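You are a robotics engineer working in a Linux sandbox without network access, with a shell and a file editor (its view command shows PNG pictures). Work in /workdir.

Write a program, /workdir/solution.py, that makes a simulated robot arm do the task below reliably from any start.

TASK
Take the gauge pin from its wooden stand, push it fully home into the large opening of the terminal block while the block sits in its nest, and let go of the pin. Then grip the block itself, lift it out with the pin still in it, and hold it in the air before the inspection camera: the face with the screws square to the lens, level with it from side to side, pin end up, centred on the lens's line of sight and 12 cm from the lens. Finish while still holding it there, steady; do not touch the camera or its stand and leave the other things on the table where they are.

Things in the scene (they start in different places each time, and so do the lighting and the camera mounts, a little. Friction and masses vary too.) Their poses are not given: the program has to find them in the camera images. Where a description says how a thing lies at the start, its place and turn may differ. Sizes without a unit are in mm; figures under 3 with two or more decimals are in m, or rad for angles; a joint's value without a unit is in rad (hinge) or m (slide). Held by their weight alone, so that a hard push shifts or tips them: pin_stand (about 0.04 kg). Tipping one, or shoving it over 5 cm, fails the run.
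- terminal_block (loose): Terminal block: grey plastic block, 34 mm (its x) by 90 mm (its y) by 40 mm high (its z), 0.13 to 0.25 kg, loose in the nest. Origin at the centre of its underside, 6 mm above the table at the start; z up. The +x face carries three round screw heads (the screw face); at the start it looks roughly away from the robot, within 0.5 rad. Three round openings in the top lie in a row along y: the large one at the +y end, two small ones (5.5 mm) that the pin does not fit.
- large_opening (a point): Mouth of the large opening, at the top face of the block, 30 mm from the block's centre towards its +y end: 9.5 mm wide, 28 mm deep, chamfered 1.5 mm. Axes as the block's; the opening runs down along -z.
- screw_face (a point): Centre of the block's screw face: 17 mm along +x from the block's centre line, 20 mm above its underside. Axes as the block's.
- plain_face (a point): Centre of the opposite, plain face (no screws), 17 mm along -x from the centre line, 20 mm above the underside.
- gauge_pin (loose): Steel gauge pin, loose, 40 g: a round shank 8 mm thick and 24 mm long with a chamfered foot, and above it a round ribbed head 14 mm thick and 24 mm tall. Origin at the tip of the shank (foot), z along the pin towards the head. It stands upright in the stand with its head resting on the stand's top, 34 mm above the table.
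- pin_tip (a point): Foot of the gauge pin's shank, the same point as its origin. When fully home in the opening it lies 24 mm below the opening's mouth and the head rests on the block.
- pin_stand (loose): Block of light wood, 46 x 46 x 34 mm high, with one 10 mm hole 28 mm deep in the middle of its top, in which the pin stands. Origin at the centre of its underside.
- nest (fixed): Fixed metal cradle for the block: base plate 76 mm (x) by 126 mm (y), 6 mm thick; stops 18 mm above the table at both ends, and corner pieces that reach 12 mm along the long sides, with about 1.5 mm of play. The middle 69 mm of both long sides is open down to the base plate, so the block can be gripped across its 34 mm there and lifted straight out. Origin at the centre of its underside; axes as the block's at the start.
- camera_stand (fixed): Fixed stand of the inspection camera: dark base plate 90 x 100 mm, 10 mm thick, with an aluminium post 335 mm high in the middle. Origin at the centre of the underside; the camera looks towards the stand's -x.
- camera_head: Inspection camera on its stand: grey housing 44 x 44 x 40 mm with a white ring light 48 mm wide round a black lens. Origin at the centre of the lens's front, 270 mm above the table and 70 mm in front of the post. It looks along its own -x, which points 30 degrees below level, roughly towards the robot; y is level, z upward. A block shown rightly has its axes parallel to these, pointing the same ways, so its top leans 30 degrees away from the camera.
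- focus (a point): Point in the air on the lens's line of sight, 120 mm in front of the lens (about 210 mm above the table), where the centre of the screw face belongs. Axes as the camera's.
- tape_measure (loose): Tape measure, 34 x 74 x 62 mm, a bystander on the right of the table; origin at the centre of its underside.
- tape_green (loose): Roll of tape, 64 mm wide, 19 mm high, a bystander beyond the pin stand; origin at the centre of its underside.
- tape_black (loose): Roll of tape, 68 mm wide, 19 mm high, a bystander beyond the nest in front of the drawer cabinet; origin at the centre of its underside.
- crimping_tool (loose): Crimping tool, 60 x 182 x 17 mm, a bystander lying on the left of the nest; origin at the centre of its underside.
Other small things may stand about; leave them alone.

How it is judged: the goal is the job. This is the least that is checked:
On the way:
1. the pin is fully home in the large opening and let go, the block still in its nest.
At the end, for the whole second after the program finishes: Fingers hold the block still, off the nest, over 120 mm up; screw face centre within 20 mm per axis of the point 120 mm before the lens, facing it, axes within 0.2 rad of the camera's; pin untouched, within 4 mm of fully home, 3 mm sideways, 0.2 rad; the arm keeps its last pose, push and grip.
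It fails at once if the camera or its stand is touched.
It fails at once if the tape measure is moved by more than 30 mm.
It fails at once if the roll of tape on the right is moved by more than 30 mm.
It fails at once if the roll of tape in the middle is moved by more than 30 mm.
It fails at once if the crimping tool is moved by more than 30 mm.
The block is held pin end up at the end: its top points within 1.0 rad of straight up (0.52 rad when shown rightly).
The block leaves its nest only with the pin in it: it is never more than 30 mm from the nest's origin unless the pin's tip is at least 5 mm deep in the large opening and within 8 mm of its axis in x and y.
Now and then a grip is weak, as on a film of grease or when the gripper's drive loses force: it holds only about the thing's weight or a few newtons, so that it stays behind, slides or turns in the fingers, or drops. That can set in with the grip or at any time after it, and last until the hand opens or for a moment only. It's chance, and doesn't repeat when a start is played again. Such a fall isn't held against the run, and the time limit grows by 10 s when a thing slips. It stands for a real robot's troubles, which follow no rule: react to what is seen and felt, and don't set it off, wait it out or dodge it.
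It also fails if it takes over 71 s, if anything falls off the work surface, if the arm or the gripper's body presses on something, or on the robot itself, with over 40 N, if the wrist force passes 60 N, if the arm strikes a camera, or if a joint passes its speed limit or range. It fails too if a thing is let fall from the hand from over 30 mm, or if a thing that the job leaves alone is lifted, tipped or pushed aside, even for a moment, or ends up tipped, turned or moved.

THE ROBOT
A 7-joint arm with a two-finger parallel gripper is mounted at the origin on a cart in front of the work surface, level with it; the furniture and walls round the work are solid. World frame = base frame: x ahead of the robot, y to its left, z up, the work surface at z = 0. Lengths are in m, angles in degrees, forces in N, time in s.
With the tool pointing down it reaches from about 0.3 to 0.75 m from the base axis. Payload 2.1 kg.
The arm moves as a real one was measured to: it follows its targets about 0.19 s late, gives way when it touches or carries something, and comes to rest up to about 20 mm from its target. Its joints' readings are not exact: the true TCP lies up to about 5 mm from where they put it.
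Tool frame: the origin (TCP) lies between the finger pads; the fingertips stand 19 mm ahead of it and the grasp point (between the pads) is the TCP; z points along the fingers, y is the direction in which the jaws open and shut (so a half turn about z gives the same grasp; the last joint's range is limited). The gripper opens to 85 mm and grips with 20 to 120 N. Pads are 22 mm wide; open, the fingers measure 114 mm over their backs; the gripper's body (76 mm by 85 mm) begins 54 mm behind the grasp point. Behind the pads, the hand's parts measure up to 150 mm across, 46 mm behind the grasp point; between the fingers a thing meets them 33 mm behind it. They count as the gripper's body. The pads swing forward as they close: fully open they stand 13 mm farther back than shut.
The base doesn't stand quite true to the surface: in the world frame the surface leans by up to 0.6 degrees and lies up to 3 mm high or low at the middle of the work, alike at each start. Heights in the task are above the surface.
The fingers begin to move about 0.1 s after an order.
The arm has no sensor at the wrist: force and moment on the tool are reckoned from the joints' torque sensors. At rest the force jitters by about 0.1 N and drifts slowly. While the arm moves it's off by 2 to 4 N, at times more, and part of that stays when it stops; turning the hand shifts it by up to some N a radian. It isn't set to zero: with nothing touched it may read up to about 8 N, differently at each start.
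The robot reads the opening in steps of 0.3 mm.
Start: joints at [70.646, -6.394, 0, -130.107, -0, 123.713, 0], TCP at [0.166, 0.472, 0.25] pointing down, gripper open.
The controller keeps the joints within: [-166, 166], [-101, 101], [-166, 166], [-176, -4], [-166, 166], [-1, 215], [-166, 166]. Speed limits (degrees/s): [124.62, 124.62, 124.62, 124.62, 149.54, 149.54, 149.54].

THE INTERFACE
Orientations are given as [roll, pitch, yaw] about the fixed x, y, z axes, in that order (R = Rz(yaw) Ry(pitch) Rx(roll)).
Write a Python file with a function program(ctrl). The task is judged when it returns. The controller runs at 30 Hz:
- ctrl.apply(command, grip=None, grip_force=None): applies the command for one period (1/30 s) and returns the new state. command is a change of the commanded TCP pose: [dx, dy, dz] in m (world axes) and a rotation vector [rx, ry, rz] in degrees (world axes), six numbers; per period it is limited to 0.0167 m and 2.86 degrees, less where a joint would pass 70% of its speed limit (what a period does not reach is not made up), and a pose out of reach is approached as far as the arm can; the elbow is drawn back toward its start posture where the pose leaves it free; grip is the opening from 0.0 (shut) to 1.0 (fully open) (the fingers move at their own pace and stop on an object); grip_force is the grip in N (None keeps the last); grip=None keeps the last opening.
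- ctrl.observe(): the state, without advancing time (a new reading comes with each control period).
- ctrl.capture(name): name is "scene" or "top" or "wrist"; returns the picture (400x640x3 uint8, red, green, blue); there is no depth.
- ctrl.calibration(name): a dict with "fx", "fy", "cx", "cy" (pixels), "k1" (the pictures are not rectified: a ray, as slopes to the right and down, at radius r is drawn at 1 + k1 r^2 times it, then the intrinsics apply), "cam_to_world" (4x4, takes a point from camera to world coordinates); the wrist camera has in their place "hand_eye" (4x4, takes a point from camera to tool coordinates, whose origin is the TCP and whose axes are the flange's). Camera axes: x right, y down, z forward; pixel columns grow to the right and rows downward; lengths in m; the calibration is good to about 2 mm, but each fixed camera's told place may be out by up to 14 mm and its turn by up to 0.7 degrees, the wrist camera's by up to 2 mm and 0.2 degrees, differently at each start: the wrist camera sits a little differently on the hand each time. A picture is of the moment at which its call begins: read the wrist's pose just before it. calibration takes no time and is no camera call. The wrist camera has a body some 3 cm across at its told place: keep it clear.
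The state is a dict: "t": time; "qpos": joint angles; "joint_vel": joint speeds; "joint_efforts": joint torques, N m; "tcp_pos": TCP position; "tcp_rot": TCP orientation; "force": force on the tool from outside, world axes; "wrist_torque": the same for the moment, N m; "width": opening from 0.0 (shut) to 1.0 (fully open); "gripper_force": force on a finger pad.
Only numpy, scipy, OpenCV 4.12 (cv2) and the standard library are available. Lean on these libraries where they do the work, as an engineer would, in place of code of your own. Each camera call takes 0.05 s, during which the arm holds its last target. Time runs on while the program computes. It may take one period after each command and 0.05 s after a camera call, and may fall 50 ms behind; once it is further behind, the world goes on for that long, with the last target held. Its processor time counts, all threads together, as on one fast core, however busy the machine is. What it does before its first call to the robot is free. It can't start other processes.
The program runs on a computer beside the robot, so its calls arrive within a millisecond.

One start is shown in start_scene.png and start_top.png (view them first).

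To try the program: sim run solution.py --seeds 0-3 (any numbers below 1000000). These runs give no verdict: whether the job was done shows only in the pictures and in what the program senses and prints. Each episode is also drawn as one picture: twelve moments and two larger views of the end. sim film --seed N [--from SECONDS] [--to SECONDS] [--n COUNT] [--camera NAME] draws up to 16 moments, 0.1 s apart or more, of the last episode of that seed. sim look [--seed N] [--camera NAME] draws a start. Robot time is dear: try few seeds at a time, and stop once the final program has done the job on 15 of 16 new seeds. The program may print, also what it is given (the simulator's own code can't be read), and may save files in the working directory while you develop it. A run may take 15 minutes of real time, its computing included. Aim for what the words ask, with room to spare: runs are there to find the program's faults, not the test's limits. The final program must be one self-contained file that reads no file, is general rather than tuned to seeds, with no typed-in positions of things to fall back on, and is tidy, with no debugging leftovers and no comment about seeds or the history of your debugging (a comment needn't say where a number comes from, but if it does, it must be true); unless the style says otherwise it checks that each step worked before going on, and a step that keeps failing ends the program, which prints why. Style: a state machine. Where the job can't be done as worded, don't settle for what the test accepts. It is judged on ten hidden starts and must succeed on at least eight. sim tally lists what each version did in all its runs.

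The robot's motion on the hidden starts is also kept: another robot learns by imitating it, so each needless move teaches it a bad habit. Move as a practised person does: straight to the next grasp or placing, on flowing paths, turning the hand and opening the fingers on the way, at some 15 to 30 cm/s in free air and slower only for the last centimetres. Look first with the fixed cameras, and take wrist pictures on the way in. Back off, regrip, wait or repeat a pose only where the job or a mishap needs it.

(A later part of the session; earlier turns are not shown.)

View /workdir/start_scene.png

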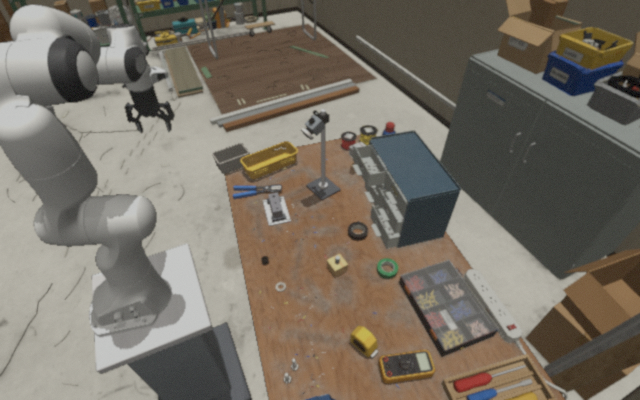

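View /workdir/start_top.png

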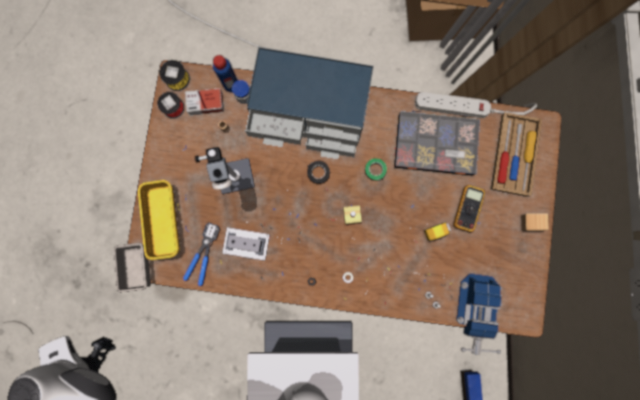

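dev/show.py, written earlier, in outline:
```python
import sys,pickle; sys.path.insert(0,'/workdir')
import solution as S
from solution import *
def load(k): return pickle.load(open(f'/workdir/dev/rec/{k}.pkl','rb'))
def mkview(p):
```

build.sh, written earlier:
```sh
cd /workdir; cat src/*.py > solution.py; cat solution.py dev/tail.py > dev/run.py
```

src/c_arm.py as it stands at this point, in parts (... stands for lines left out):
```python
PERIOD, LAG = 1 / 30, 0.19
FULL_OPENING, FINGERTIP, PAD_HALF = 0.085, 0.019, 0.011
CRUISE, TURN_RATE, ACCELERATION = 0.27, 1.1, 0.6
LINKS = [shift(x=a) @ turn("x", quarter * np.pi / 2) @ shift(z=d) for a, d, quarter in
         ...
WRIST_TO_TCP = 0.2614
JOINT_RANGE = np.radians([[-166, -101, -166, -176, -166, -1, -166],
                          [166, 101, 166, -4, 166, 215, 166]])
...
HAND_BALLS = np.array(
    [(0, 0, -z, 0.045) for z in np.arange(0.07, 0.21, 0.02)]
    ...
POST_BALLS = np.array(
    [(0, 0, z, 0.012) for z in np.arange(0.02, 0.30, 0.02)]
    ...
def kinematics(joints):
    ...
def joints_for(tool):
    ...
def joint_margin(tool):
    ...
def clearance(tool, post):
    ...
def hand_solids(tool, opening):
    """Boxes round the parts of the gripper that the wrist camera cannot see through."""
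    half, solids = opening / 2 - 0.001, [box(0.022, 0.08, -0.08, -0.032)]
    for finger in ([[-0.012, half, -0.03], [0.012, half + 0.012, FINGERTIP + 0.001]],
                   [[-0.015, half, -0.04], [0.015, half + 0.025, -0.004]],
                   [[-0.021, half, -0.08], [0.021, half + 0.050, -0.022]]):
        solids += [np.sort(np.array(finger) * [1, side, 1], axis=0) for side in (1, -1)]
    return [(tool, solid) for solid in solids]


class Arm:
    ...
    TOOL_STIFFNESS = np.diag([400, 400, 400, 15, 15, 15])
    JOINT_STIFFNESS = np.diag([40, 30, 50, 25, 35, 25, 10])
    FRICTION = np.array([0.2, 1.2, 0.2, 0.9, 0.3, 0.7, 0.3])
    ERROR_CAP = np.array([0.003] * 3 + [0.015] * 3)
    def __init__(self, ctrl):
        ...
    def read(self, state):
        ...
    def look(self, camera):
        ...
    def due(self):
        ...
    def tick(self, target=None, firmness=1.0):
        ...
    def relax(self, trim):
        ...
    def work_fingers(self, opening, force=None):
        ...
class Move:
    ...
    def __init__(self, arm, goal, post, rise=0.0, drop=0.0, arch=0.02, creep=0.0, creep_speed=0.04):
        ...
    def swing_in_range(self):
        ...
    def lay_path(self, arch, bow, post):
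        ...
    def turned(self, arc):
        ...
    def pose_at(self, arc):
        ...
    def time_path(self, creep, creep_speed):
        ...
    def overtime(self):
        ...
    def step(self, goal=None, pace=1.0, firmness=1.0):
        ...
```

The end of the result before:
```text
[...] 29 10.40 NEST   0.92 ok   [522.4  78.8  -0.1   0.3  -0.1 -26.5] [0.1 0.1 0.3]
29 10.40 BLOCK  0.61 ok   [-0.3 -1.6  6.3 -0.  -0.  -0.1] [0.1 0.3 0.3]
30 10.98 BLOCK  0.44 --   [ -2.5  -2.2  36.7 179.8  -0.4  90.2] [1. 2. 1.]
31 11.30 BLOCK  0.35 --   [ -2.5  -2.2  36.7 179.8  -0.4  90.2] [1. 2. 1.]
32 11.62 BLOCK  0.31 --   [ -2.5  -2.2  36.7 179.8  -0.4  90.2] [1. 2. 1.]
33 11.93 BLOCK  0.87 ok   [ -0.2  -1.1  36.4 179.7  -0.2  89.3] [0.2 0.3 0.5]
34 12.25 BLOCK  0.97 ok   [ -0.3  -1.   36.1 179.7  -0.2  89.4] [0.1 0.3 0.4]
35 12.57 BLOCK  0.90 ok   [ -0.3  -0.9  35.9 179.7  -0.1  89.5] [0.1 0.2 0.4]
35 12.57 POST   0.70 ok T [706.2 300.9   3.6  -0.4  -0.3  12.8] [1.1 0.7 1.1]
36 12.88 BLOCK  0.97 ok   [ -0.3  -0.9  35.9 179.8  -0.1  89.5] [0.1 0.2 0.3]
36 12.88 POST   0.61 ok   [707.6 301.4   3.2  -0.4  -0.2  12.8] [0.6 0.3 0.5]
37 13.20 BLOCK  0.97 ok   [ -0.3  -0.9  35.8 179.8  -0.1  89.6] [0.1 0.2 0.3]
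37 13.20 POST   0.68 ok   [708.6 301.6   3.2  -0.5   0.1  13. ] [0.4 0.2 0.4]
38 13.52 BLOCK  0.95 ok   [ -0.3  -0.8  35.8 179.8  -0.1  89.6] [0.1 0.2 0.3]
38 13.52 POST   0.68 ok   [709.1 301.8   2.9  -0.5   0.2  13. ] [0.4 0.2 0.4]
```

```bash
cd /workdir; python3 dev/show.py 440414 1 7 8 10 12 35 37 -3 -2 -1; cp dev/a.png dev/b.png; python3 dev/show.py 440414 2.5 15 16 19 22 23 24 25 27 29 30 32 37
```

View /workdir/dev/a.png

View /workdir/dev/b.png

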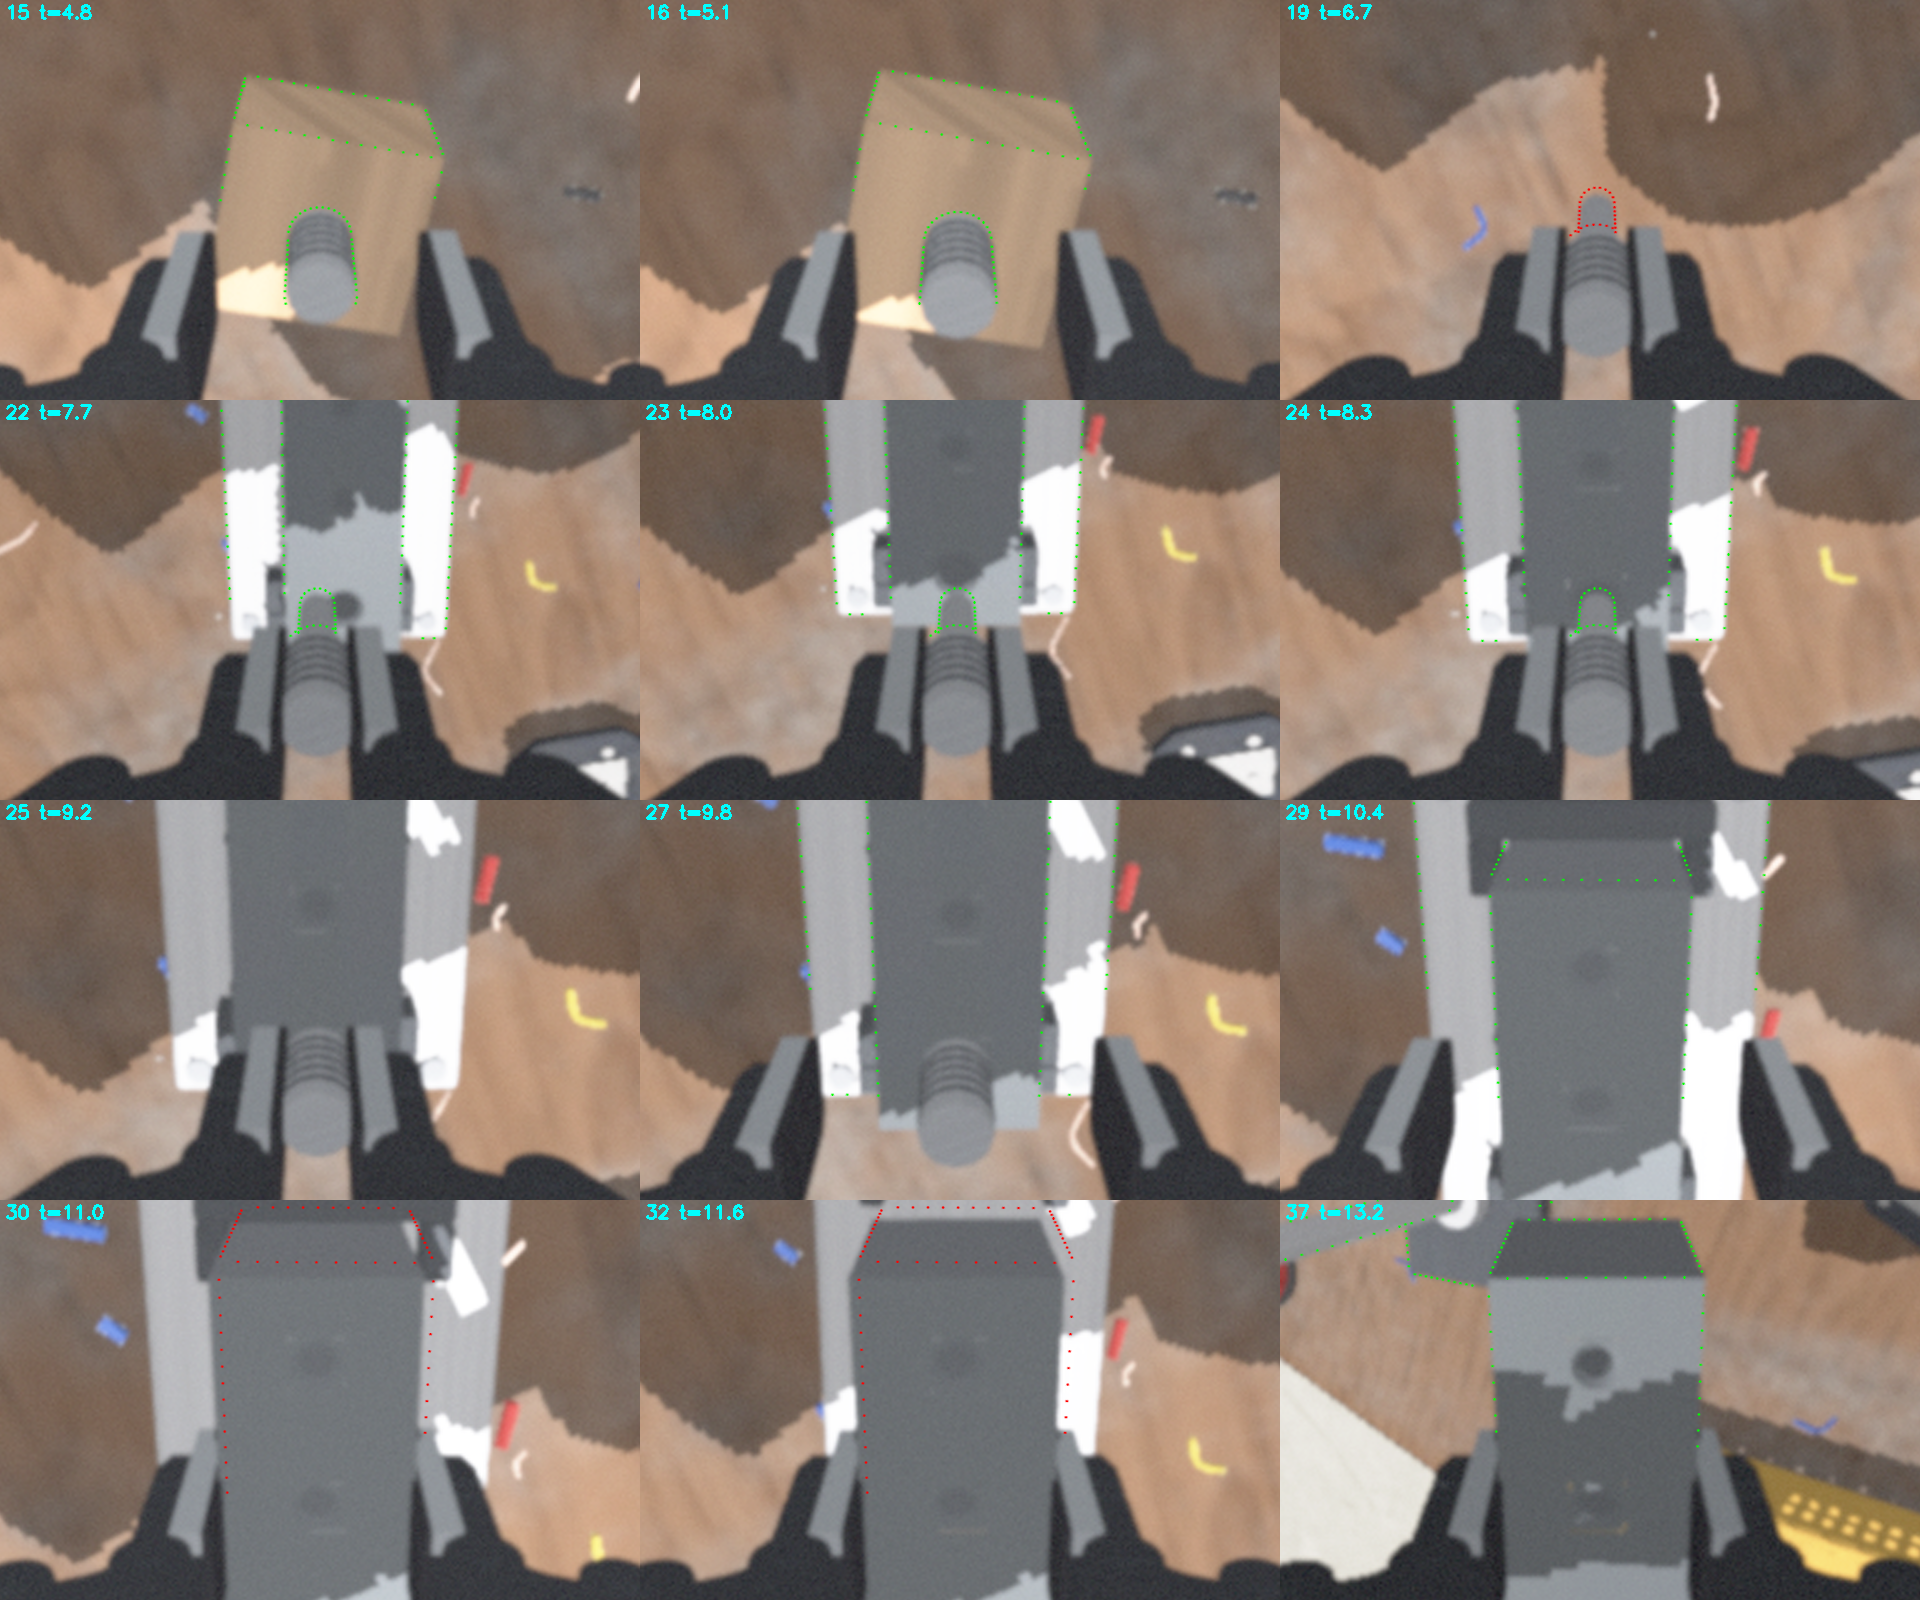

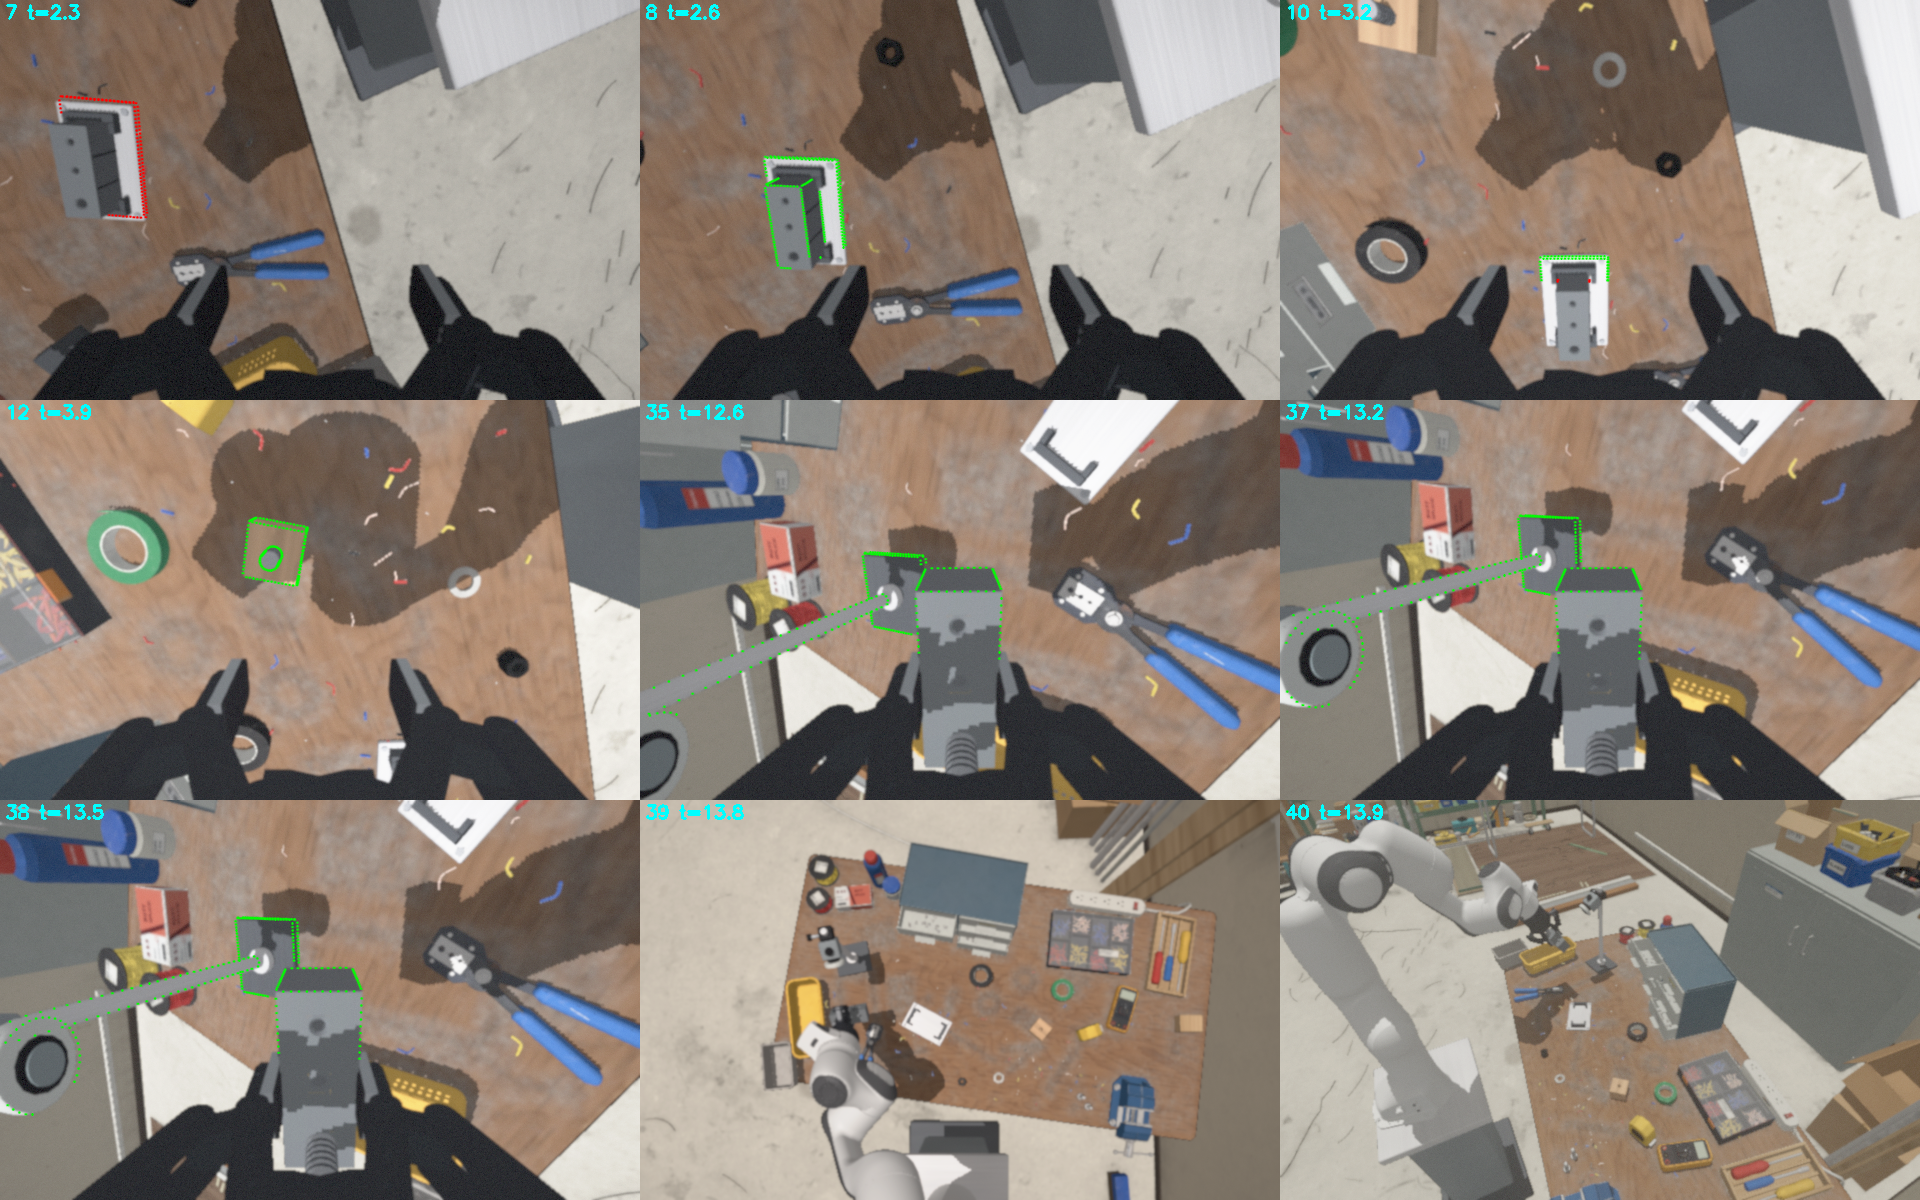

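```bash
cd /workdir; cat > dev/ticks.py <<'E'
from show import *
R=load(sys.argv[1]); a,b,n=map(float,sys.argv[2:5]); T=R['ticks']
for i in range(1,len(T),int(n)):
    k=T[i]
    if a<=k['t']<=b: print('%.2f'%k['t'],desc(k['pose']),'v%3.0f'%(1e3*norm((k['pose']-T[i-1]['pose'])[:3,3])/(k['t']-T[i-1]['t'])),'e',k['err']*1e3,'trim',k['trim'][:3]*1e3,'f',k['f'],'w%.1f pf%.0f'%(k['w']*1e3,k['pf']))
E
python3 dev/ticks.py 440414 0 15 3
python3 - <<'E'
import re
s=open('src/c_arm.py').read()
s=s.replace("[box(0.022, 0.08, -0.08, -0.032)]","[box(0.022, 0.08, -0.09, -0.065)]")
s=s.replace("[[-0.015, half, -0.04], [0.015, half + 0.025, -0.004]]","[[-0.014, half, -0.04], [0.014, half + 0.020, 0.002]]")
s=s.replace("[[-0.021, half, -0.08], [0.021, half + 0.050, -0.022]]","[[-0.020, half, -0.08], [0.020, half + 0.050, -0.022]]")
s=s.replace("[0.012, half + 0.012, FINGERTIP + 0.001]","[0.012, half + 0.010, FINGERTIP - 0.001]")
open('src/c_arm.py','w').write(s)
E
sh dev/build.sh; cat > dev/mask.py <<'E'
from show import *
R=load('440414');ims=[]
for i in (10,16,19,29,37):
    v=mkview(R['pics'][i]);u,w=np.meshgrid(np.arange(640),np.arange(400));P=carry(v.pose,np.dstack([(u-319.3)/317,(w-200)/317,u*0+1]).reshape(-1,3)*.3)
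    m=v.sees(P).reshape(400,640);im=R['pics'][i][2][...,::-1].copy();im[~m,2]=150;ims.append(im)
ims.append(cv2.resize(R['pics'][38][2][200:325,0:200,::-1],(640,400),interpolation=cv2.INTER_CUBIC))
cv2.imwrite('dev/a.png',np.vstack([np.hstack(ims[:3]),np.hstack(ims[3:])]))
E
python3 dev/mask.py
```

View /workdir/dev/a.png

```text
0.77 [ 165.1  469.9  245.8 -180.     0.6   70.6] v  3 e [ 0.7 -1.3 -0.1  0.  -0.   0. ] trim [ 0.3 -0.5 -0. ] f [ 2.3  3.2 -4.3] w85.1 pf0
0.87 [ 165.4  468.   244.5 -180.     0.7   70.6] v 31 e [ 0.9 -0.4  0.8  1.8 -0.7  0.8] trim [ 0.7 -0.9  0.1] f [ 2.2  3.7 -4. ] w85.1 pf0
0.97 [ 168.   463.7  242.8 -179.9    0.6   70.6] v 65 e [ 1.6 -1.4  2.   1.7 -1.3  1.3] trim [ 1.1 -1.2  0.6] f [ 2.   4.1 -4.7] w85.1 pf0
1.12 [ 177.8  449.7  241.4 -179.8    0.7   70.5] v140 e [ 1.2 -3.7  2.3  1.1 -3.5  1.8] trim [ 1.3 -1.5  0.9] f [ 2.4  3.6 -5.8] w85.1 pf0
1.22 [ 187.9  435.2  240.9 -179.8    0.7   70.4] v212 e [ 2.1 -8.5  1.   1.1 -5.4  2.9] trim [ 1.4 -1.8  1. ] f [ 2.3  5.6 -5.1] w85.1 pf0
1.32 [ 203.1  411.9  239.1 -179.9    0.9   70.2] v304 e [ 0.3 -9.5  0.3  4.1 -4.   2.6] trim [ 1.5 -2.   1.1] f [ 1.   4.9 -4.6] w85.1 pf0
1.47 [ 225.7  372.3  236.1 -179.7    0.8   69.6] v268 e [-4.3 -4.8  0.1  4.6 -5.6  6.7] trim [ 1.3 -2.2  1.1] f [ 3.   4.3 -5.2] w85.1 pf0
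1.57 [ 236.6  348.1  234.2 -179.7    0.7   69.5] v272 e [-2.8 -4.5 -0.6  2.1 -6.6  6.1] trim [ 1.1 -2.4  1. ] f [ 0.8  4.6 -5.4] w85.1 pf0
1.72 [ 254.   310.5  230.4 -179.8    0.6   69.2] v278 e [-0.6 -2.4 -0.4  1.3 -4.6  3.1] trim [ 1.  -2.6  1. ] f [ 2.2  4.2 -6.3] w85.1 pf0
1.82 [ 264.4  288.8  228.4 -179.7    0.4   68.8] v234 e [ 1.1 -3.1 -0.5 -1.8 -5.5  3.6] trim [ 1.  -2.8  1. ] f [ 2.3  4.9 -6.1] w85.1 pf0
1.92 [ 277.3  264.7  225.9 -179.8    0.4   68.5] v290 e [ 2.  -4.3 -0.6 -1.7 -4.1  1.2] trim [ 1.2 -3.   0.9] f [ 2.6  4.9 -6.3] w85.1 pf0
2.07 [ 298.   225.7  222.  -179.6    0.3   67.7] v275 e [-0.5 -0.7 -0.1 -2.4 -4.5  3.1] trim [ 1.2 -3.2  0.9] f [ 3.   2.8 -7.6] w85.1 pf0
2.17 [ 308.5  203.6  220.1 -179.6    0.1   67.3] v251 e [ 0.9 -1.8 -0.4 -5.9 -5.8  3.8] trim [ 1.2 -3.2  0.9] f [ 1.7  5.6 -7.1] w85.1 pf0
2.27 [ 320.   179.5  217.9 -179.7    0.1   67. ] v273 e [ 2.1 -2.4 -0.6 -5.7 -3.2  1.1] trim [ 1.3 -3.4  0.9] f [-0.2  4.9 -5.6] w85.1 pf0
2.42 [ 336.9  143.7  214.7 -179.7   -0.2   66.2] v234 e [ 2.7 -1.4 -0.7 -9.1 -1.7  1.9] trim [ 1.5 -3.5  0.8] f [ 1.2  3.9 -6.6] w85.1 pf0
2.52 [ 347.2  121.4  213.1 -179.8   -0.5   65.9] v258 e [  4.7  -4.   -1.4 -11.9  -0.3   0.5] trim [ 1.7 -3.7  0.7] f [ 2.2  3.9 -5.8] w85.1 pf0
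2.67 [ 364.2   84.2  208.9 -179.6   -0.5   65.1] v277 e [  6.1  -3.4  -1.1 -15.    0.6   0.5] trim [ 1.9 -3.9  0.6] f [ 2.6  3.6 -5.7] w85.1 pf0
2.77 [ 375.9   63.   206.2 -179.5   -0.3   64.6] v232 e [  5.8  -4.8  -0.6 -12.8  -3.5   2.6] trim [ 2.2 -4.2  0.6] f [ 1.5  4.6 -6.1] w85.1 pf0
2.87 [ 389.5   40.6  203.5 -179.7   -0.3   64.3] v280 e [  5.1  -7.3  -0.3 -10.1  -3.    0.2] trim [ 2.4 -4.4  0.5] f [ 1.4  3.7 -5.4] w85.1 pf0
3.02 [408.8  -0.1 199.6 179.9   0.1  63.8] v294 e [ 2.4 -3.5  0.2 -2.4  0.7 -2.1] trim [ 2.6 -4.6  0.5] f [ 3.4  2.7 -6.1] w85.1 pf0
3.12 [418.1 -24.1 197.4 179.8   0.4  63.5] v251 e [ 3.7 -2.5  0.2  5.5  0.5 -3. ] trim [ 2.8 -4.8  0.6] f [ 3.5  4.8 -6.5] w85.1 pf0
3.22 [ 428.   -47.5  195.6 -179.9   -0.1   63. ] v258 e [ 4.8 -3.8 -0.2 -0.3  0.  -2.5] trim [ 3.  -5.   0.6] f [ 2.6  3.7 -5.2] w85.1 pf0
3.37 [ 443.   -84.2  193.1 -179.8   -0.5   62.3] v247 e [  4.6  -4.1  -1.5 -11.9   1.1   1.4] trim [ 3.2 -5.2  0.5] f [ 1.2  2.2 -5. ] w85.1 pf0
3.47 [ 452.7 -106.7  190.6 -179.9   -0.6   62.1] v256 e [  5.6  -6.6  -2.3 -10.6   2.5   1.5] trim [ 3.4 -5.4  0.3] f [ 0.   5.7 -4. ] w85.1 pf0
3.62 [ 468.4 -145.4  185.2 -180.    -0.8   61.8] v287 e [  4.9  -6.1  -3.2 -13.4   6.6   2.1] trim [ 3.7 -5.6  0.1] f [ 1.6  2.8 -6.4] w85.1 pf0
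3.72 [ 476.9 -169.6  180.1 -180.    -0.5   61.6] v245 e [ 5.6 -5.1 -3.8 -8.4  4.7  3.3] trim [ 3.9 -5.8 -0.1] f [ 1.7  4.7 -6.4] w85.1 pf0
3.82 [ 486.7 -194.   174.6  179.9   -0.5   61.5] v281 e [ 5.9 -7.1 -3.8 -7.8  4.7  3.7] trim [ 4.1 -6.1 -0.3] f [ 2.8  3.1 -5. ] w72.8 pf0
3.97 [ 499.7 -231.1  162.2  179.8   -0.1   61.5] v250 e [ 4.3 -2.6 -5.8 -2.7  5.8  3.4] trim [ 4.5 -6.5 -0.7] f [ 1.7  2.5 -4.9] w51.2 pf0
4.07 [ 505.  -246.2  149.7 -180.     0.3   61.6] v189 e [ 3.3  2.4 -5.5  3.1 -1.   2.5] trim [ 5.1 -6.3 -1.4] f [ 1.8  3.9 -3.7] w40.1 pf0
4.17 [ 508.1 -251.7  132.8 -179.9    0.3   61.8] v184 e [ 1.   3.6 -1.6  4.1 -3.9 -0.2] trim [ 5.5 -5.7 -1.9] f [ 2.5  3.7 -4.5] w40.1 pf0
4.32 [ 509.  -250.7  108.  -179.7    0.5   62. ] v142 e [-0.9  2.4  3.1  3.9 -7.5 -4.2] trim [ 5.4 -5.1 -1.3] f [ 3.1  3.7 -6.3] w40.1 pf0
4.42 [ 509.2 -249.6   95.9 -179.7    0.5   62. ] v113 e [-1.7  1.   2.5  4.9 -8.8 -4.7] trim [ 5.  -4.7 -0.5] f [ 2.2  3.6 -6.7] w40.1 pf0
4.57 [ 507.6 -249.8   81.9 -179.9    0.3   61.9] v 88 e [-1.5  0.3  2.   3.9 -4.7 -3.5] trim [ 4.3 -4.5  0.2] f [ 2.9  3.1 -5.2] w40.1 pf0
4.67 [ 505.9 -251.1   75.6 -179.9    0.2   61.8] v 58 e [ 0.1  1.4  1.7  2.5 -3.7 -2.1] trim [ 4.1 -4.1  1.1] f [ 1.7  2.9 -5.3] w40.1 pf0
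4.77 [ 505.5 -251.4   70.9 -179.9    0.1   61.8] v 44 e [ 0.8  2.6  0.9  1.5 -2.3 -0.9] trim [ 4.4 -3.   1.6] f [ 1.8  2.7 -4.9] w40.1 pf0
4.92 [ 506.9 -248.9   65.   180.    -0.2   61.9] v 43 e [-0.3  0.9  0.4 -1.3  1.5 -2.8] trim [ 4.5 -2.1  1.9] f [ 2.   2.9 -5.3] w40.1 pf0
5.02 [ 507.6 -247.3   61.6  179.9   -0.3   62.1] v 37 e [-1.2 -0.8 -0.3 -3.   2.9 -5.4] trim [ 4.  -2.3  1.9] f [ 1.4  3.  -5.5] w40.1 pf0
5.12 [ 507.5 -246.8   58.4  179.9   -0.3   62.1] v 29 e [-1.4 -1.4 -0.2 -4.   3.6 -6.2] trim [ 3.2 -3.   1.7] f [ 1.6  2.8 -5.2] w40.1 pf0
5.27 [ 506.6 -247.7   56.2  179.9   -0.5   61.8] v 12 e [-0.5 -0.6  2.5 -6.5  4.6 -3.2] trim [ 3.  -3.2  2. ] f [ 1.4  2.6 -4.7] w40.1 pf0
5.37 [ 506.2 -248.7   55.8  180.    -0.4   61.7] v  8 e [ 0.   0.6  2.9 -6.2  4.4 -0.8] trim [ 3.  -3.2  2. ] f [ 1.7  2.9 -4.8] w31.8 pf0
5.47 [ 506.3 -248.4   55.2  180.    -0.3   61.8] v 11 e [ 0.1  0.8  3.4 -4.1  2.9 -0.6] trim [ 3.  -3.2  2. ] f [ 1.6  2.8 -4.8] w16.8 pf0
5.57 [ 507.  -247.8   55.4  179.9   -0.3   61.8] v  8 e [-0.5  0.2  3.5 -2.9  3.2 -1.4] trim [ 3.  -3.2  2. ] f [ 1.7  2.4 -5.2] w11.7 pf58
5.67 [ 507.1 -247.7   55.3  179.9   -0.3   61.8] v  1 e [-0.8 -0.1  3.6 -3.5  3.5 -1.6] trim [ 2.8 -3.3  2.6] f [ 1.3  2.8 -2.9] w11.7 pf59
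5.77 [ 507.1 -248.    55.6  179.9   -0.3   61.8] v 10 e [-0.8 -0.1  3.5 -4.4  3.6 -1.3] trim [ 2.4 -3.3  4.3] f [ 1.5  2.7 -6.3] w11.7 pf59
5.87 [ 506.8 -249.3   58.7  179.9    0.1   61.5] v 47 e [-0.6  1.1  2.4 -0.1  1.9  1.7] trim [ 2.1 -3.1  5.5] f [ 2.1  3.2 -7.3] w11.7 pf59
5.97 [ 506.9 -248.9   66.2 -180.     0.3   61.4] v 91 e [-0.4  1.4  1.9  4.3 -2.   5.7] trim [ 2.  -2.7  6. ] f [ 2.2  2.  -7.6] w11.7 pf59
6.07 [ 507.7 -247.4   78.2 -180.     0.2   61.4] v135 e [-1.1  0.1  2.9  3.5 -2.4  5.6] trim [ 1.8 -2.6  6.5] f [ 2.6  3.8 -7.9] w11.7 pf59
6.22 [ 508.6 -246.6  100.3  179.8   -0.2   61.5] v141 e [-2.1 -1.2  2.5 -0.8  2.6  3.4] trim [ 1.2 -2.9  7.4] f [ 3.7  2.4 -7.2] w11.7 pf59
6.32 [ 508.3 -245.1  113.1  179.8   -0.2   61.5] v123 e [-1.8  1.3 -2.3 -1.7  4.7  3.8] trim [ 0.7 -2.9  7.3] f [ 2.6  2.5 -6.5] w11.7 pf59
6.47 [ 510.5 -229.1  124.4  179.8   -0.3   61.5] v150 e [-1.9  6.5 -5.2 -2.   4.4  5.2] trim [ 0.5 -2.6  6.9] f [ 2.3  1.6 -4.9] w11.7 pf59
6.57 [ 511.9 -209.7  126.  -180.    -0.3   61.6] v211 e [-2.   9.5 -3.  -3.4  3.7  4. ] trim [ 0.4 -2.3  6.6] f [ 1.8  0.4 -5.6] w11.7 pf59
6.67 [ 513.8 -181.7  126.1 -179.7   -0.1   61.7] v314 e [-0.9 11.  -0.  -3.3 -2.6  4.1] trim [ 0.3 -2.1  6.6] f [ 2.2  2.6 -5.7] w11.7 pf59
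6.82 [ 519.  -131.3  128.5 -179.8   -0.2   62.2] v321 e [-2.5  1.1  0.3 -1.8 -3.8 -0.1] trim [ 0.2 -1.9  6.6] f [ 1.4  5.  -6.6] w11.7 pf59
6.92 [ 520.5 -104.2  131.  -180.    -0.3   62.4] v257 e [-2.4 -1.2 -1.1 -2.1 -1.2 -2.7] trim [-0.  -2.   6.6] f [ 1.7  3.9 -5. ] w11.7 pf59
7.02 [ 520.8  -79.6  132.9 -180.    -0.4   62.3] v243 e [-0.5  0.6 -2.2 -2.7 -0.1 -0.2] trim [-0.1 -2.   6.4] f [ 1.5  2.2 -6.6] w11.7 pf59
7.17 [522.2 -43.2 134.5 180.   -0.5  62.5] v231 e [ 1.9  4.  -2.5 -2.6 -0.1  1.7] trim [-0.  -1.8  6.2] f [ 2.   3.4 -4.6] w11.7 pf59
7.27 [523.7 -18.2 134.9 180.   -0.5  62.6] v272 e [ 2.8  7.3 -1.9 -2.5 -0.2  1.9] trim [ 0.2 -1.6  6.1] f [ 3.4  2.5 -5.9] w11.7 pf59
7.42 [526.7  28.4 137.1 179.9  -0.7  62.9] v318 e [ 3.9  2.3 -1.8 -3.9  1.8  0.5] trim [ 0.4 -1.4  6. ] f [ 2.   2.2 -6.1] w11.7 pf58
7.52 [530.3  54.5 138.  179.7  -0.8  63.1] v235 e [ 2.8 -0.3 -3.6 -4.3  4.8 -3.3] trim [ 0.7 -1.4  5.6] f [ 4.   3.7 -5.1] w11.7 pf58
7.62 [532.6  73.6 135.1 179.7  -0.7  63.1] v176 e [ 1.3 -1.1 -4.  -3.   5.2 -1.6] trim [ 1.  -1.5  5.1] f [ 4.3  4.2 -5.4] w11.7 pf58
7.77 [ 532.7   91.7  125.7 -179.7   -0.3   63. ] v112 e [ 2.2 -0.1 -1.4 -0.5 -6.2  1.7] trim [ 1.5 -1.7  4.5] f [ 4.2  4.9 -6.4] w11.7 pf58
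7.87 [ 533.8   98.1  119.2 -179.7   -0.2   63. ] v 88 e [  2.5   1.   -1.2   0.6 -10.7   2.3] trim [ 2.5 -1.4  4.2] f [ 4.1  4.1 -4.9] w11.7 pf58
7.97 [535.8 101.8 112.  180.   -0.4  63.1] v 81 e [ 1.2  0.8 -1.6  0.4 -4.7  2.5] trim [ 3.1 -1.   3.5] f [ 3.2  3.7 -5.2] w11.7 pf58
8.12 [537.3 103.1 101.4 179.8  -0.6  63.2] v 65 e [-0.8 -1.  -0.5 -0.5  1.5  0.9] trim [ 2.9 -1.4  3.1] f [ 3.9  3.9 -4.9] w11.7 pf58
8.22 [536.9 103.1  95.7 179.9  -0.5  63.1] v 53 e [-0.5 -1.1  0.9 -0.5  0.   1.7] trim [ 2.5 -2.   3.3] f [ 3.3  4.  -4.8] w11.7 pf58
8.37 [536.1 103.   90.5 179.9  -0.5  63.2] v 28 e [ 0.5 -0.9  1.7 -0.3 -1.8  3. ] trim [ 2.6 -2.5  4.1] f [ 2.8  3.  -4.2] w11.7 pf58
8.47 [536.2 103.   89.1 179.8  -0.5  63.2] v 12 e [ 0.5 -0.8  0.5 -0.3 -0.9  3.2] trim [ 2.9 -3.   4.7] f [ 2.6  3.3 -3.8] w11.7 pf58
8.57 [536.4 102.9  87.7 179.8  -0.5  63.3] v 17 e [ 0.2 -0.6 -1.2 -0.6  1.1  2.9] trim [ 3.  -3.3  4.4] f [ 2.7  3.6 -3.5] w11.7 pf58
8.67 [536.3 102.9  85.1 179.7  -0.5  63.3] v 31 e [ 0.  -0.3 -1.9 -0.7  2.1  2.5] trim [ 3.1 -3.5  3.4] f [ 2.2  3.2 -3.8] w11.7 pf58
8.77 [536.1 102.8  81.2 179.8  -0.5  63.3] v 42 e [ 0.3 -0.1 -1.4 -0.5  1.4  2. ] trim [ 3.2 -3.6  2.5] f [ 2.9  3.5 -4.2] w11.7 pf58
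8.87 [535.9 102.8  76.8 179.8  -0.5  63.4] v 44 e [ 0.4 -0.1 -0.  -0.5  0.7  1.8] trim [ 3.4 -3.7  2.2] f [ 2.7  3.9 -4.2] w11.7 pf58
8.97 [535.8 102.8  72.8 179.8  -0.4  63.4] v 37 e [ 0.6 -0.1  1.2 -0.4 -0.   1.5] trim [ 3.7 -3.7  2.7] f [ 2.2  3.2 -4.2] w11.7 pf58
9.07 [535.7 102.8  69.8 179.8  -0.4  63.4] v 26 e [ 0.7 -0.   1.6 -0.3 -0.6  1.1] trim [ 4.  -3.8  3.5] f [ 1.7  2.7 -4.4] w11.7 pf58
9.17 [535.8 102.8  67.9 179.8  -0.4  63.4] v 16 e [ 0.7 -0.1  0.8 -0.3 -0.3  0.9] trim [ 4.4 -3.8  4.1] f [-0.8  2.7  5.2] w11.7 pf60
9.32 [536.4 102.8  68.  179.7  -0.5  63.4] v  1 e [-0.6  0.  -0.1 -0.2  2.3 -0. ] trim [ 2.5 -2.3  3.8] f [ 0.7  2.7 -1.3] w11.7 pf59
9.42 [536.1 102.8  67.7 179.7  -0.5  63.4] v  4 e [-0.5  0.1  0.1 -0.2  2.  -0. ] trim [ 2.5 -2.3  3.8] f [ 1.7  2.7 -4. ] w24.9 pf0
9.57 [536.  102.7  67.6 179.7  -0.5  63.4] v  0 e [-0.3  0.1  0.2 -0.1  1.6 -0. ] trim [ 2.4 -2.3  3.9] f [ 1.7  2.6 -3.9] w30.0 pf0
9.67 [536.  102.6  67.6 179.7  -0.5  63.4] v  2 e [-0.3  0.   0.3 -0.1  1.6  0. ] trim [ 2.2 -2.2  4.1] f [ 1.8  2.6 -3.9] w38.3 pf0
9.77 [535.1 100.8  68.  179.7  -0.4  63.3] v 34 e [-0.7 -0.5  0.3  0.1  2.2  1.2] trim [ 2.  -2.3  4.2] f [ 2.   3.2 -4.3] w53.0 pf0
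9.92 [530.7  91.5  69.8 179.7  -0.2  63.3] v 83 e [-2.9 -4.3  0.6  1.9  2.   1.4] trim [ 1.1 -3.4  4.4] f [ 2.8  3.2 -3.2] w56.0 pf0
10.02 [527.2  83.   69.6 179.7  -0.1  63.4] v 96 e [-2.9 -2.8  0.   2.8  1.7  0.9] trim [-0.2 -4.8  4.5] f [ 1.2  2.1 -3.2] w56.0 pf0
10.17 [521.9  73.6  62.7 179.8   0.   63.4] v 80 e [ 0.3  4.4 -2.1  3.9 -0.4  0.9] trim [-0.9 -4.5  4.2] f [ 3.   3.1 -3.6] w56.0 pf0
10.27 [519.5  73.1  57.5 179.8   0.   63.4] v 54 e [ 3.4  6.3 -3.3  3.9 -1.4  1. ] trim [ 0.2 -3.   2.8] f [ 2.6  2.1 -3.7] w56.0 pf0
10.37 [519.6  74.6  51.6 179.7  -0.1  63.5] v 65 e [ 3.6  5.3 -2.8  3.3  0.6 -0.8] trim [ 1.8 -1.5  1.3] f [ 2.4  2.2 -2.9] w56.0 pf0
10.52 [518.8  76.6  42.3 179.8  -0.1  63.7] v 55 e [ 3.9  3.1  0.9  2.3  1.1 -4.6] trim [3.5 0.3 1.1] f [ 2.3  3.8 -4.7] w56.0 pf0
10.62 [518.9  76.9  39.5 179.9  -0.1  63.8] v 14 e [ 4.1  2.7  4.3  2.5 -1.2 -5.5] trim [4.7 1.4 2.1] f [ 2.   3.4 -4.5] w56.0 pf0
10.72 [521.3  77.4  40.8 179.7  -0.3  63.7] v 38 e [ 2.5  2.6  4.   2.1  0.4 -4.8] trim [4.7 1.4 2.1] f [ 2.   3.2 -4. ] w52.4 pf0
10.82 [523.8  77.9  42.4 179.5  -0.4  63.7] v 22 e [-0.5  2.1  2.2  0.9  5.5 -4. ] trim [4.7 1.4 2.1] f [ 1.9  3.4 -4.1] w37.7 pf0
10.92 [524.4  78.5  43.4 179.5  -0.5  63.6] v  7 e [-1.7  1.6  0.8 -0.4  8.2 -2.9] trim [4.7 1.4 2.1] f [ 1.6  3.7 -6.2] w32.4 pf82
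11.07 [524.1  78.6  42.9 179.5  -0.5  63.6] v  0 e [-1.4  1.2  1.3 -0.5  7.2 -3.3] trim [4.5 1.6 2.3] f [ 1.5  3.8 -3.4] w32.4 pf82
11.17 [524.   78.6  43.  179.5  -0.5  63.6] v  1 e [-1.4  1.2  1.3 -0.5  7.2 -3.3] trim [3.7 2.3 3.1] f [ 2.4  3.6 -5.3] w32.4 pf82
11.27 [521.9  78.3  43.7 180.   -0.2  63.6] v 32 e [-0.2  1.4  1.6  0.3  2.  -3.3] trim [3.3 2.9 3.7] f [ 1.5  3.4 -7.5] w32.4 pf82
11.42 [ 521.8   78.8   52.7 -179.8    0.    63.7] v 89 e [ 1.2  1.1  5.7  1.6 -7.7 -4. ] trim [3.6 3.2 4.4] f [ 1.4  3.4 -8.4] w32.4 pf82
11.52 [ 523.4   79.8   64.5 -180.    -0.1   63.8] v137 e [-0.1  0.6  8.9  1.1 -7.6 -2.8] trim [3.7 3.4 5. ] f [ 1.7  2.8 -9.2] w32.4 pf82
11.62 [526.8  84.2  80.9 179.2  -0.5  64.3] v193 e [-2.4 -1.1  6.1 -3.3 -4.8  2.3] trim [3.4 3.3 5.5] f [ 1.5  2.6 -7.8] w32.4 pf82
11.77 [530.6  98.6 105.8 176.4  -0.7  67.2] v185 e [-8.   1.2  1.1 -8.5  0.1 15.3] trim [3.1 3.3 5.7] f [ 3.1  1.9 -7.2] w32.4 pf82
11.87 [529.7 112.5 117.9 173.7  -0.3  71.1] v195 e [ -6.6   6.1   2.9 -11.9 -27.3  41.5] trim [2.8 3.6 5.9] f [ 2.7  2.1 -9. ] w32.4 pf82
12.02 [529.  141.9 133.8 167.6   0.   79.7] v231 e [ -5.4   3.1   4.4  -3.8 -33.4  29.2] trim [2.4 4.  6.3] f [ 1.9  1.7 -8.4] w32.4 pf82
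12.12 [525.9 159.6 142.8 164.2  -0.   84.3] v183 e [ -2.8  -0.8   5.6  -1.2 -35.3  26.7] trim [2.  4.1 6.7] f [ 1.2  3.6 -8.1] w32.4 pf82
12.22 [526.5 174.3 154.2 159.9  -0.1  89.5] v193 e [ -1.7  -1.1   6.2   2.9 -35.1  22.6] trim [1.8 3.9 7.1] f [-0.   3.3 -9. ] w32.4 pf82
12.37 [527.6 196.7 175.3 153.6  -0.4  96.7] v186 e [ -3.5   2.3   3.5   5.  -14.8   6.6] trim [1.4 4.1 7.5] f [-1.2  4.5 -5.7] w32.4 pf82
12.47 [524.7 209.8 185.5 151.8  -0.4  98.9] v170 e [ -0.7   4.9   3.2   4.1 -13.1   8.8] trim [1.1 4.6 8. ] f [-0.2  2.3 -8. ] w32.4 pf82
12.57 [522.6 225.8 195.  150.8  -0.5 100.3] v189 e [  2.    2.3   2.4   4.  -15.8   7.7] trim [1.4 5.3 8.7] f [ 0.3  3.5 -7.6] w32.4 pf82
12.72 [522.4 244.5 206.3 150.   -0.5 101.4] v106 e [ 3.2 -5.1 -0.5  1.4 -6.2 -8.5] trim [2.4 4.5 8.7] f [ 0.6  4.2 -7.7] w32.4 pf82
12.82 [521.6 249.6 210.2 149.9  -0.4 101.7] v 50 e [ 0.7 -4.1 -0.1  0.6 -2.8 -8.4] trim [3.  3.4 8.6] f [ 1.2  4.2 -7.9] w32.4 pf82
12.97 [518.4 253.9 214.4 149.8   0.  102.2] v 48 e [-1.7  1.3  1.9  4.5 -3.7 -2.6] trim [2.5 3.1 9.1] f [ 1.2  2.3 -7.6] w32.4 pf82
13.07 [516.4 257.5 217.5 149.7   0.2 102.5] v 50 e [-1.6  1.   0.7  6.1 -1.7 -4.1] trim [1.5 3.8 9.9] f [ 1.7  2.7 -7.2] w32.4 pf82
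13.17 [514.7 260.7 219.6 149.6   0.3 102.9] v 34 e [-0.1 -1.  -1.1  6.6  1.1 -7.7] trim [1.2 3.6 9.5] f [ 0.7  3.2 -6.9] w32.4 pf82
13.32 [514.1 261.5 219.5 149.6   0.3 102.9] v  5 e [ 1.1 -2.4 -1.5  6.2  1.7 -9.1] trim [1.6 2.3 8.6] f [ 0.8  2.3 -7.3] w32.4 pf82
13.42 [514.1 261.  219.  149.8   0.2 102.7] v  9 e [ 1.5 -1.7 -1.1  4.8  0.2 -4.8] trim [2.4 1.2 7.9] f [ 0.1  3.  -6.9] w32.4 pf82
13.52 [514.8 260.5 218.3 149.9  -0.  102.3] v 14 e [ 1.9 -1.1 -0.   0.2 -1.5  3.1] trim [3.5 0.4 7.7] f [-0.6  3.5 -6.6] w32.4 pf82
13.67 [517.3 259.8 217.4 150.   -0.2 102. ] v 18 e [ 0.4 -0.2  1.3 -4.5 -2.8 10.9] trim [4.  0.1 8.3] f [-0.6  3.  -7. ] w32.4 pf82
13.77 [518.8 259.8 217.5 150.1  -0.1 102.3] v 14 e [-0.8  0.   1.5 -4.1 -2.2  8.8] trim [3.7 0.1 9.2] f [-0.2  2.9 -7.5] w32.4 pf82
```

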